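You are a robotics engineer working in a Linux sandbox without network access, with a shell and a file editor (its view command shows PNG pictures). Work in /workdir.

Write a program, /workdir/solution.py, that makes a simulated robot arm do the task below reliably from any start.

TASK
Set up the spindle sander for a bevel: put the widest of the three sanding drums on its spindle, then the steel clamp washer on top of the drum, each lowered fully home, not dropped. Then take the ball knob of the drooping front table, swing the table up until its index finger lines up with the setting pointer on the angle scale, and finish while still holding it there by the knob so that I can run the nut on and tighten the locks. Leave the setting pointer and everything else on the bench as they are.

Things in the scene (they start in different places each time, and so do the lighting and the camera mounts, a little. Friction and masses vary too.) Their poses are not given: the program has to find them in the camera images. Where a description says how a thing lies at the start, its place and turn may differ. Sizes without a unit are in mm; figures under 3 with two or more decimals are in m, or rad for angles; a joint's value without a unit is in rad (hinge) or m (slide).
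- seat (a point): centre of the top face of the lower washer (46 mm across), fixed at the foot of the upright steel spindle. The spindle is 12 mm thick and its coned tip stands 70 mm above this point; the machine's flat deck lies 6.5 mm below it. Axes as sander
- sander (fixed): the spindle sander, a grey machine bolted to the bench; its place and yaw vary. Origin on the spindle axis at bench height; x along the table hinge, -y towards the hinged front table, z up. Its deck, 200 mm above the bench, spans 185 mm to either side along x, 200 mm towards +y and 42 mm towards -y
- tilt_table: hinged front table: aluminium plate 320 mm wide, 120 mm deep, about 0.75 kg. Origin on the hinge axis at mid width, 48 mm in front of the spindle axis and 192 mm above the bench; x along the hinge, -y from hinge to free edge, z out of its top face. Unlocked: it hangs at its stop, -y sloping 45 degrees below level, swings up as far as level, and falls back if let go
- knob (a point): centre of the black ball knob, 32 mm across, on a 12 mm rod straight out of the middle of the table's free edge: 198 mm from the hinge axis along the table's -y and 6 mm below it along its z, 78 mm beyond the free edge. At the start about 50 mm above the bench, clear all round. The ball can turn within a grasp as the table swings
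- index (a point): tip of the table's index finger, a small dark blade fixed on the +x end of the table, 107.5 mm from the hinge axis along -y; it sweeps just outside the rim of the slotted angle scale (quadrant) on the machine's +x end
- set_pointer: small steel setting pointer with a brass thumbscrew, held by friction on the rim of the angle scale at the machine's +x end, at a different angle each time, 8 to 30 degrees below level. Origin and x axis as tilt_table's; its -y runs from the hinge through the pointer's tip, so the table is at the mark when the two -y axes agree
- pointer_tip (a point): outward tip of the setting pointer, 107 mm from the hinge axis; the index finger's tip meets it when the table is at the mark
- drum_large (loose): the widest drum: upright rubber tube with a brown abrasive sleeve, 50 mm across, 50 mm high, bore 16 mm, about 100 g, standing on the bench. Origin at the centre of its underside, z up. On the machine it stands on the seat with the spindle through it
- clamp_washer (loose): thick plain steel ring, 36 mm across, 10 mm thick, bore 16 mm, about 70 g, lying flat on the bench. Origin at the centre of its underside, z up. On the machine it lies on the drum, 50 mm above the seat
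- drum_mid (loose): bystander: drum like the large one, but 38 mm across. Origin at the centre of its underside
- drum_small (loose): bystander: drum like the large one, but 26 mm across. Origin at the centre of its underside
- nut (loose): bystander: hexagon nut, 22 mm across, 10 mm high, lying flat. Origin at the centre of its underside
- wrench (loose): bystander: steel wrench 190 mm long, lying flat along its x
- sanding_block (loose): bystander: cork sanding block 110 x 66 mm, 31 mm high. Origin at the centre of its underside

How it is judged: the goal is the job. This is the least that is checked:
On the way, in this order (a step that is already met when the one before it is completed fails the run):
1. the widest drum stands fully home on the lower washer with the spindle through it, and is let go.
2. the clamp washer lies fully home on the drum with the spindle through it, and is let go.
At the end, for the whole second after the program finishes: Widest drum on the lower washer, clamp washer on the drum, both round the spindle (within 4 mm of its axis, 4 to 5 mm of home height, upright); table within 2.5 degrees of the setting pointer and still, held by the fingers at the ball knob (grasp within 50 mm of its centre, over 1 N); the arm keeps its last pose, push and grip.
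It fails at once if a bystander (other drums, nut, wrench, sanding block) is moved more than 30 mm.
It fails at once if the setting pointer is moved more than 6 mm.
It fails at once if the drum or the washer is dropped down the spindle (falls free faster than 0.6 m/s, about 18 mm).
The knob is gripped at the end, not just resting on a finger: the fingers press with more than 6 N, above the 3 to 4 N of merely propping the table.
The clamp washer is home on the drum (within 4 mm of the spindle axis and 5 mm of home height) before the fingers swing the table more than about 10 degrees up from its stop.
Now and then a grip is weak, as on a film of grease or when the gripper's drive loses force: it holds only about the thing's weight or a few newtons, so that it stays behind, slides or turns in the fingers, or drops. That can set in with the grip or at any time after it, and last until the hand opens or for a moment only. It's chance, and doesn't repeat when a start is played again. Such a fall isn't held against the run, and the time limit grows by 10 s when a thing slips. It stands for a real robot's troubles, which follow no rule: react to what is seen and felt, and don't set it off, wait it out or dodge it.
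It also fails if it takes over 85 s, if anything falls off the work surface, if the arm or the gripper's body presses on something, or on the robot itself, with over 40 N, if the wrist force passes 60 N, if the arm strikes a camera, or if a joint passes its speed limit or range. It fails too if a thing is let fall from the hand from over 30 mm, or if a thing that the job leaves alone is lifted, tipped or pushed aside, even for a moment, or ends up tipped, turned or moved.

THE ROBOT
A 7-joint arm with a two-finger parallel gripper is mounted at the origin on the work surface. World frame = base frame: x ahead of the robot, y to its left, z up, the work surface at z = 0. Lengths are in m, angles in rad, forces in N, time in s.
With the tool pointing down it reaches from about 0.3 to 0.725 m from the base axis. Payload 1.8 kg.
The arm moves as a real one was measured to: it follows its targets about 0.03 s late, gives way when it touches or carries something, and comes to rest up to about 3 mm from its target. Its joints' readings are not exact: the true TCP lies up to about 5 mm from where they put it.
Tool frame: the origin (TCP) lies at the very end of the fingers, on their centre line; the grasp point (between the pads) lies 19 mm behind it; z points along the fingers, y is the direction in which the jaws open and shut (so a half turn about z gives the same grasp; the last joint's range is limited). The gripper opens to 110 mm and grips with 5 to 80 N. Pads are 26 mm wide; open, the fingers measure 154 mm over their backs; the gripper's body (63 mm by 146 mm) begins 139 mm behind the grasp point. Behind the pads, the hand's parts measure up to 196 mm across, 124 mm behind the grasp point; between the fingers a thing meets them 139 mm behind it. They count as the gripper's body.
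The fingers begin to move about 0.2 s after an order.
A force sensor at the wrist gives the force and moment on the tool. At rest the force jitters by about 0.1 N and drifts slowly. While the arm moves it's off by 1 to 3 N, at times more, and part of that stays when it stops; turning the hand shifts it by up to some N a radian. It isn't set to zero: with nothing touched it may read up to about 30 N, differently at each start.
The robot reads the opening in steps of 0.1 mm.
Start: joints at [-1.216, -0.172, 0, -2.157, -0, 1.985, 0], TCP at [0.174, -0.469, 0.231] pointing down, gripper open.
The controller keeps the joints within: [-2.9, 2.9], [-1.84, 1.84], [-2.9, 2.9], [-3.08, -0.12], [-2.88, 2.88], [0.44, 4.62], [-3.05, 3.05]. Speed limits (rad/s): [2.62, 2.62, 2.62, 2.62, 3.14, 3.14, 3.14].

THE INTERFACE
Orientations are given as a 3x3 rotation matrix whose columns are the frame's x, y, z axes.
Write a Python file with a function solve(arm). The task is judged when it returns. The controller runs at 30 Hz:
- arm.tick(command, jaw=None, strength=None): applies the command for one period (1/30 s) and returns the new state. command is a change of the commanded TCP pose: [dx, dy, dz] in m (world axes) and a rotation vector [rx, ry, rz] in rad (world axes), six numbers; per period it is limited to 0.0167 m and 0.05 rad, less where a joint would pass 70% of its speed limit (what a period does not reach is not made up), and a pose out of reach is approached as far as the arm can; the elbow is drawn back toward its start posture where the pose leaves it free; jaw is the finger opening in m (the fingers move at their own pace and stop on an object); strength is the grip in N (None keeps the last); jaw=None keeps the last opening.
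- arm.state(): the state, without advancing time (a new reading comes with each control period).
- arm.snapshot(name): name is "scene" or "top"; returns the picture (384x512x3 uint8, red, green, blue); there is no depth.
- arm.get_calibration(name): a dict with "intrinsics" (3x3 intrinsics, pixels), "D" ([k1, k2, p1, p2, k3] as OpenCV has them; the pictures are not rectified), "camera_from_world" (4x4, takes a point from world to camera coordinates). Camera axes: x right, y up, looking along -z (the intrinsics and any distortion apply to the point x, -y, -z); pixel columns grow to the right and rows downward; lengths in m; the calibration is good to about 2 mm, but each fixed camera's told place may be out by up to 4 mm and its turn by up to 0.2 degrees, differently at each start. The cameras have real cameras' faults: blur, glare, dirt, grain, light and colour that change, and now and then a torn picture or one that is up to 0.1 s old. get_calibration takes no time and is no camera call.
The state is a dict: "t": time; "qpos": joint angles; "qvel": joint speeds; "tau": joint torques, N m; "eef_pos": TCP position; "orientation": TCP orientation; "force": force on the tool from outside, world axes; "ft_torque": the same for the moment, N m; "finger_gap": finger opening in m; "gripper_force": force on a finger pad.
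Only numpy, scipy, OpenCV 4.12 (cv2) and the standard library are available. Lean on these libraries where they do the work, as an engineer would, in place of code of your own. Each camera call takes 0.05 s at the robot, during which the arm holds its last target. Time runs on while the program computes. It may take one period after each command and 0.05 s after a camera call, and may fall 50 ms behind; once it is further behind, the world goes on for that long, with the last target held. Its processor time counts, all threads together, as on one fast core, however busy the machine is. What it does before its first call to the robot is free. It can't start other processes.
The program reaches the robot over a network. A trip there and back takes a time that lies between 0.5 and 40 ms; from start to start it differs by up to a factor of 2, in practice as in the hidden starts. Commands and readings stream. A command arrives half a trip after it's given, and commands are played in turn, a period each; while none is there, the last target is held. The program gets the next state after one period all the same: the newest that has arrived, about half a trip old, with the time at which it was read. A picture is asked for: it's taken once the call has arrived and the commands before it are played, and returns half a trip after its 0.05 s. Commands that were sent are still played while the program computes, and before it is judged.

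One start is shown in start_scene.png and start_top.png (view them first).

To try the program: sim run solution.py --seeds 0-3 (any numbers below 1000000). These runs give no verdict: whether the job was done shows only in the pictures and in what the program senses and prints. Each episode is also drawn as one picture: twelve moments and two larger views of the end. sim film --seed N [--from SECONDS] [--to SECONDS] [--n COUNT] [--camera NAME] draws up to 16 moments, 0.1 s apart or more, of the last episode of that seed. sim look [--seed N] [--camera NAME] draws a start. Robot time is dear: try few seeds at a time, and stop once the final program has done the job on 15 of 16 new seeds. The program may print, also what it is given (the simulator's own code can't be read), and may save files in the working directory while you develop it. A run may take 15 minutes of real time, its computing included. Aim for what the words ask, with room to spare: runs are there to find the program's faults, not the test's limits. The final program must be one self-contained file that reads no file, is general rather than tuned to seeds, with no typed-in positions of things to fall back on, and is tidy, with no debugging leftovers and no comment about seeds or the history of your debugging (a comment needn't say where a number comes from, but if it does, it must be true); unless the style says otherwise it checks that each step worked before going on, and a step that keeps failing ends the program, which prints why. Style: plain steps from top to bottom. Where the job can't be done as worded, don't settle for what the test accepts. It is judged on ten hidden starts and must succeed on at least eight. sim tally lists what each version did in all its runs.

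View /workdir/start_scene.png

View /workdir/start_top.png

```bash
cd /workdir; ls -la; sim --help; sim run --help; sim look --help; sim film --help; nproc; python3 -c "import sys, numpy, scipy, cv2; print(sys.version, numpy.__version__, scipy.__version__, cv2.__version__)"; pip list 2>/dev/null
```

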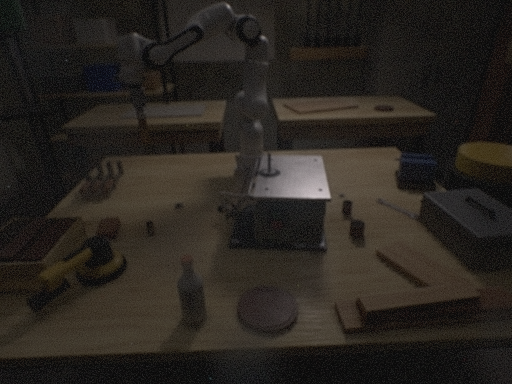

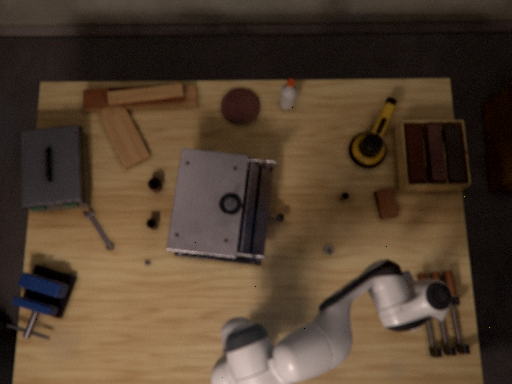

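```text
total 656
drwxr-xr-x  3 agent agent   4096 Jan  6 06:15 .
drwxr-xr-x 23 root  root    4096 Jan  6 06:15 ..
drwxr-xr-x  2 agent agent   4096 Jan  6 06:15 pics
-rw-r--r--  1 agent agent 359171 Jan  1  1970 start_scene.png
-rw-r--r--  1 agent agent 295050 Jan  1  1970 start_top.png
usage: sim [-h] {run,look,film,tally} ...

positional arguments:
  {run,look,film,tally}

options:
  -h, --help            show this help message and exit
usage: sim run [-h] [--seeds SEEDS] [--film] program

positional arguments:
  program

options:
  -h, --help     show this help message and exit
  --seeds SEEDS
  --film
usage: sim look [-h] [--seed SEED] [--camera CAMERA]

options:
  -h, --help       show this help message and exit
  --seed SEED
  --camera CAMERA
usage: sim film [-h] [--seed SEED] [--from START] [--to STOP] [--n N]
                [--camera CAMERA]

options:
  -h, --help       show this help message and exit
  --seed SEED
  --from START
  --to STOP
  --n N
  --camera CAMERA
4
3.13.15 (main, Aug  5 2026, 12:25:43) [GCC 15.3.0] 2.3.5 1.16.1 4.12.0
```

```bash
cd /workdir; ls pics; cat > /tmp/z.py <<'E'
import cv2,sys,numpy as np
def zoom(im,x0,y0,x1,y1,s,g=1):
    c=im[y0:y1,x0:x1].astype(np.float32)*g
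    return cv2.resize(np.clip(c,0,255).astype(np.uint8),None,fx=s,fy=s,interpolation=cv2.INTER_CUBIC)
if __name__=="__main__":
    a=sys.argv
    cv2.imwrite(a[2],zoom(cv2.imread(a[1]),*map(int,a[3:8]),float(a[8])))
E
python3 /tmp/z.py start_scene.png /tmp/a.png 130 130 390 270 5 2.2; python3 /tmp/z.py start_top.png /tmp/b.png 120 130 380 290 5 1.3
cat > probe.py <<'E'
import numpy as np, pickle, time, os
def solve(arm):
    d={'cal':{n:arm.get_calibration(n) for n in('scene','top')},'st':arm.state()}
    print(d)
    d['im']={n:[] for n in('scene','top')}
    for i in range(12):
        for n in('scene','top'):
            d['im'][n].append(arm.snapshot(n))
    print(arm.state()['t'])
    k=len([f for f in os.listdir('data')])
    pickle.dump(d,open(f'data/p{k}.pkl','wb'))
E
mkdir -p data; time sim run probe.py --seeds 0-1; ls data pics
```

View /tmp/a.png

View /tmp/b.png

```text
seed 0: ran (2.58 s)
  peaks (forces smoothed over 0.04 s; joint_speed as a share of its limit): {'wrist_N': 0.06, 'joint_speed': 0.0}
  printed:
    {'cal': {'scene': {'intrinsics': array([[343.84,   0.  , 256.3 ],
           [  0.  , 343.68, 191.82],
           [  0.  ,   0.  ,   1.  ]]), 'D': array([-0.028 ,  0.0185,  0.    ,  0.    ,  0.    ]), 'camera_from_world': array([[ 0.03006261,  0.99953347,  0.00539327, -0.02760455],
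           [-0.47652748,  0.00958887,  0.87910728,  0.13738982],
           [ 0.87864544, -0.0289983 ,  0.47659343, -1.75134396],
           [ 0.        ,  0.        ,  0.        ,  1.        ]])}, 'top': {'intrinsics': array([[483.84,   0.  , 248.38],
           [  0.  , 483.84, 198.14],
           [  0.  ,   0.  ,   1.  ]]), 'D': array([0.0177, 0.    , 0.    , 0.    , 0.    ]), 'camera_from_world': array([[-1.72039332e-02, -9.99849710e-01, -2.14055308e-03,
             5.01311542e-03],
           [ 9.75634811e-01, -1.72555338e-02,  2.18721195e-01,
            -5.60863843e-01],
           [-2.18725260e-01,  1.67446672e-03,  9.75785046e-01,
            -1.76950702e+00],
           [ 0.00000000e+00,  0.00000000e+00,  0.00000000e+00,
             1.00000000e+00]])}}, 'st': {'t': 0.0, 'qpos': array([-1.21601602e+00, -1.72425168e-01,  4.89834660e-05, -2.15893784e+00,
           -1.74284157e-05,  1.98443778e+00,  3.01515250e-05]), 'qvel': array([-0.00224534, -0.00100475, -0.00200969, -0.00026468,  0.00109946,
            0.00351525,  0.0002855 ]), 'tau': array([-2.65765874e-02, -2.73339581e+01, -1.83496532e-01,  2.60425260e+01,
            7.28123427e-01,  2.99017881e+00, -5.62806841e-02]), 'eef_pos': array([ 0.17334384, -0.46786851,  0.2303837 ]), 'orientation': array([[ 3.47407147e-01, -9.37714094e-01, -7.43723420e-04],
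           [-9.37712093e-01, -3.47407942e-01,  1.93717287e-03],
           [-2.07488973e-03,  2.44107450e-05, -9.99997847e-01]]), 'force': array([  6.36456825,  12.44881688, -20.86555384]), 'ft_torque': array([ 0.40271122, -0.02002224,  0.10927713]), 'gripper_force': 0.0, 'finger_gap': 0.11049}}
    1.275
seed 1: ran (2.56 s)
  peaks (forces smoothed over 0.04 s; joint_speed as a share of its limit): {'wrist_N': 0.06, 'joint_speed': 0.0}
  printed:
    {'cal': {'scene': {'intrinsics': array([[343.84,   0.  , 256.3 ],
           [  0.  , 343.68, 191.82],
           [  0.  ,   0.  ,   1.  ]]), 'D': array([-0.028 ,  0.0185,  0.    ,  0.    ,  0.    ]), 'camera_from_world': array([[ 0.05697986,  0.99835515,  0.00634811, -0.04721744],
           [-0.45431307,  0.02026633,  0.89061154,  0.12641638],
           [ 0.88901796, -0.05363095,  0.45472057, -1.74048663],
           [ 0.        ,  0.        ,  0.        ,  1.        ]])}, 'top': {'intrinsics': array([[483.84,   0.  , 248.38],
           [  0.  , 483.84, 198.14],
           [  0.  ,   0.  ,   1.  ]]), 'D': array([0.0177, 0.    , 0.    , 0.    , 0.    ]), 'camera_from_world': array([[-3.30239247e-02, -9.99427963e-01, -7.29156205e-03,
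             2.62125187e-02],
           [ 9.74428628e-01, -3.38185339e-02,  2.22137696e-01,
            -5.56357332e-01],
           [-2.22257215e-01,  2.30751753e-04,  9.74988039e-01,
            -1.79372733e+00],
           [ 0.00000000e+00,  0.00000000e+00,  0.00000000e+00,
             1.00000000e+00]])}}, 'st': {'t': 0.0, 'qpos': array([-1.21599670e+00, -1.72407461e-01,  2.20381808e-05, -2.15895707e+00,
           -1.19703828e-05,  1.98448889e+00, -8.03845760e-06]), 'qvel': array([-0.00191115, -0.000156  ,  0.00235058,  0.00171242,  0.00138633,
            0.0017805 ,  0.00094025]), 'tau': array([-2.37990158e-02, -2.73132903e+01, -1.73560781e-01,  2.60671287e+01,
            7.46534015e-01,  2.99811669e+00, -5.66042858e-02]), 'eef_pos': array([ 0.17334505, -0.46787633,  0.23037025]), 'orientation': array([[ 3.47434146e-01, -9.37704101e-01, -7.29765517e-04],
           [-9.37702121e-01, -3.47434912e-01,  1.92723669e-03],
           [-2.06072376e-03,  1.47148405e-05, -9.99997877e-01]]), 'force': array([  1.91354261, -11.71373215,  -5.37630778]), 'ft_torque': array([ 0.03089987, -0.01090214,  0.02100123]), 'gripper_force': 0.0, 'finger_gap': 0.11049}}
    1.2583
2 run
data:
p0.pkl
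p1.pkl

pics:

real	0m27.291s
user	0m0.043s
sys	0m0.019s
```

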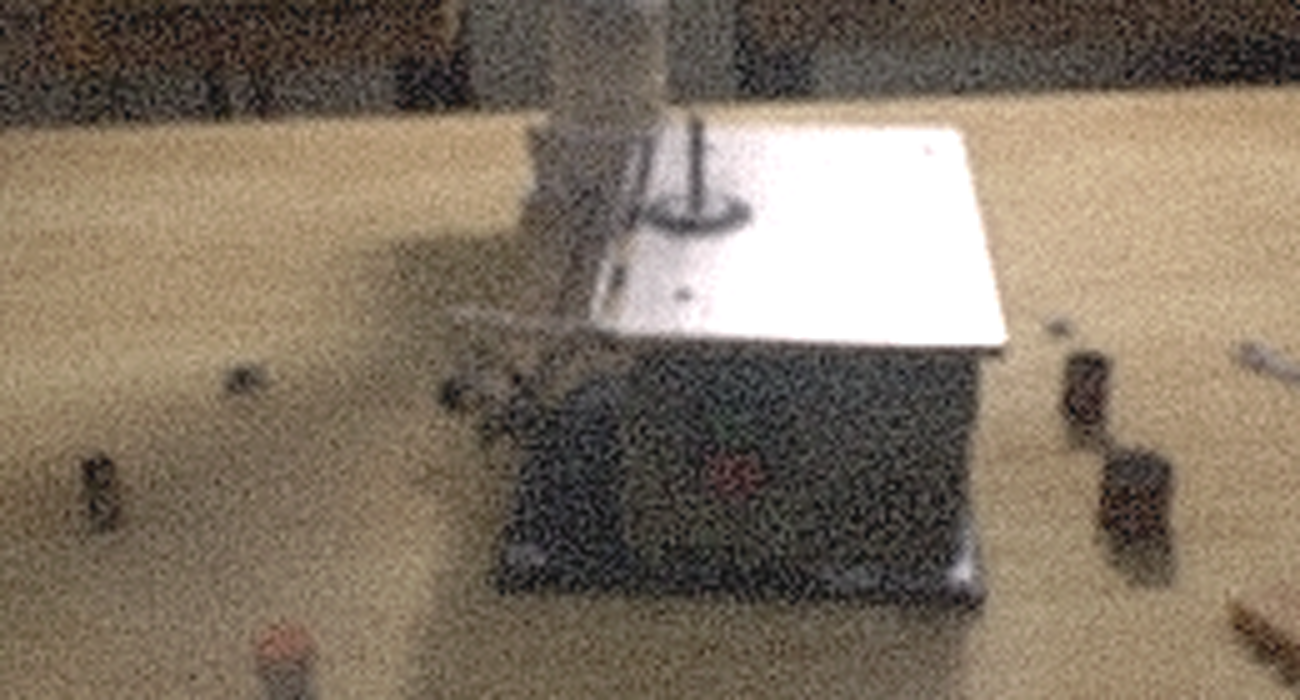

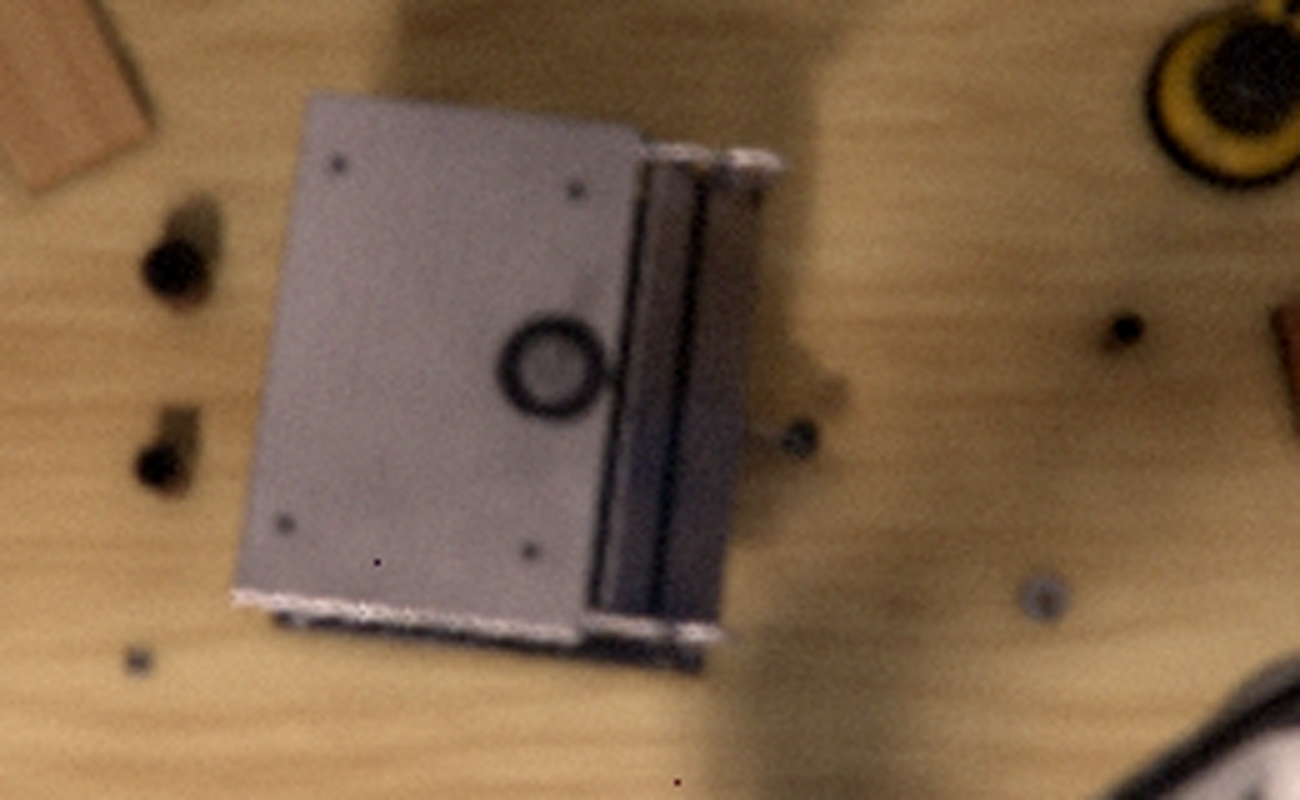

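```bash
cd /workdir; cat > /tmp/v.py <<'E'
import pickle,sys,numpy as np,cv2
sys.path.insert(0,'/tmp');from z import zoom
for k in (0,1):
    d=pickle.load(open(f'data/p{k}.pkl','rb'))
    for n in('scene','top'):
        s=np.array(d['im'][n]).astype(np.float32)
        print(n,s.mean((1,2)).round(1).tolist(), s.std(0).mean())
        T=d['cal'][n]['camera_from_world'];print(np.linalg.inv(T)[:3,3])
        m=s.mean(0)[...,::-1]
        g=(m/255)**.7*255*1.2
        cv2.imwrite(f'/tmp/{n}{k}.png',zoom(g,0,0,512,384,3))
        if n=='scene':cv2.imwrite(f'/tmp/z{k}.png',zoom(g,190,140,350,260,9,1.3))
E
python3 /tmp/v.py; ls -R . | head -30
```

View /tmp/z0.png

View /tmp/z1.png

View /tmp/top1.png

View /tmp/top0.png

```text
scene [[46.79999923706055, 42.20000076293945, 35.20000076293945], [46.900001525878906, 42.29999923706055, 35.29999923706055], [46.599998474121094, 42.0, 35.099998474121094], [46.29999923706055, 41.70000076293945, 34.79999923706055], [46.5, 41.79999923706055, 34.900001525878906], [46.79999923706055, 42.20000076293945, 35.20000076293945], [46.70000076293945, 42.0, 35.099998474121094], [47.0, 42.29999923706055, 35.400001525878906], [46.79999923706055, 42.20000076293945, 35.20000076293945], [46.5, 41.900001525878906, 35.0], [46.29999923706055, 41.70000076293945, 34.79999923706055], [46.29999923706055, 41.70000076293945, 34.79999923706055]] 5.3780556
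[ 1.60744692 -0.04876617  0.67914692]
top [[127.4000015258789, 110.0999984741211, 90.19999694824219], [127.4000015258789, 110.0999984741211, 90.19999694824219], [127.4000015258789, 110.0999984741211, 90.19999694824219], [127.4000015258789, 110.0999984741211, 90.19999694824219], [113.5999984741211, 97.5999984741211, 79.30000305175781], [127.4000015258789, 110.0999984741211, 90.19999694824219], [127.4000015258789, 110.0999984741211, 90.19999694824219], [127.4000015258789, 110.0999984741211, 90.19999694824219], [149.1999969482422, 131.60000610351562, 108.9000015258789], [153.1999969482422, 135.8000030517578, 112.69999694824219], [140.60000610351562, 122.80000305175781, 101.19999694824219], [124.9000015258789, 107.80000305175781, 88.19999694824219]] 10.152851
[0.14432731 0.00779624 1.87264176]
scene [[69.30000305175781, 59.79999923706055, 50.099998474121094], [68.69999694824219, 59.29999923706055, 49.5], [70.0, 60.29999923706055, 50.400001525878906], [71.69999694824219, 61.900001525878906, 51.79999923706055], [71.5999984741211, 61.79999923706055, 51.900001525878906], [72.0, 62.20000076293945, 52.20000076293945], [70.69999694824219, 61.099998474121094, 51.29999923706055], [69.0, 59.5, 49.79999923706055], [68.69999694824219, 59.20000076293945, 49.5], [70.4000015258789, 60.70000076293945, 50.79999923706055], [70.0, 60.29999923706055, 50.400001525878906], [71.5999984741211, 61.79999923706055, 51.70000076293945]] 6.097823
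[ 1.60511026 -0.02451174  0.7140475 ]
top [[121.0, 99.0, 82.9000015258789], [125.0999984741211, 102.5, 86.0999984741211], [124.0999984741211, 101.69999694824219, 85.30000305175781], [124.0999984741211, 101.69999694824219, 85.30000305175781], [132.60000610351562, 109.19999694824219, 91.9000015258789], [122.5, 100.30000305175781, 84.0999984741211], [124.0999984741211, 101.69999694824219, 85.30000305175781], [124.0999984741211, 101.69999694824219, 85.30000305175781], [124.0999984741211, 101.69999694824219, 85.30000305175781], [124.0999984741211, 101.69999694824219, 85.30000305175781], [124.0999984741211, 101.69999694824219, 85.30000305175781], [124.0999984741211, 101.69999694824219, 85.30000305175781]] 2.9450345
[ 1.60248652e-01 -1.70266236e-03  1.84934203e+00]
.:
data
pics
probe.py
start_scene.png
start_top.png

./data:
p0.pkl
p1.pkl

./pics:
```

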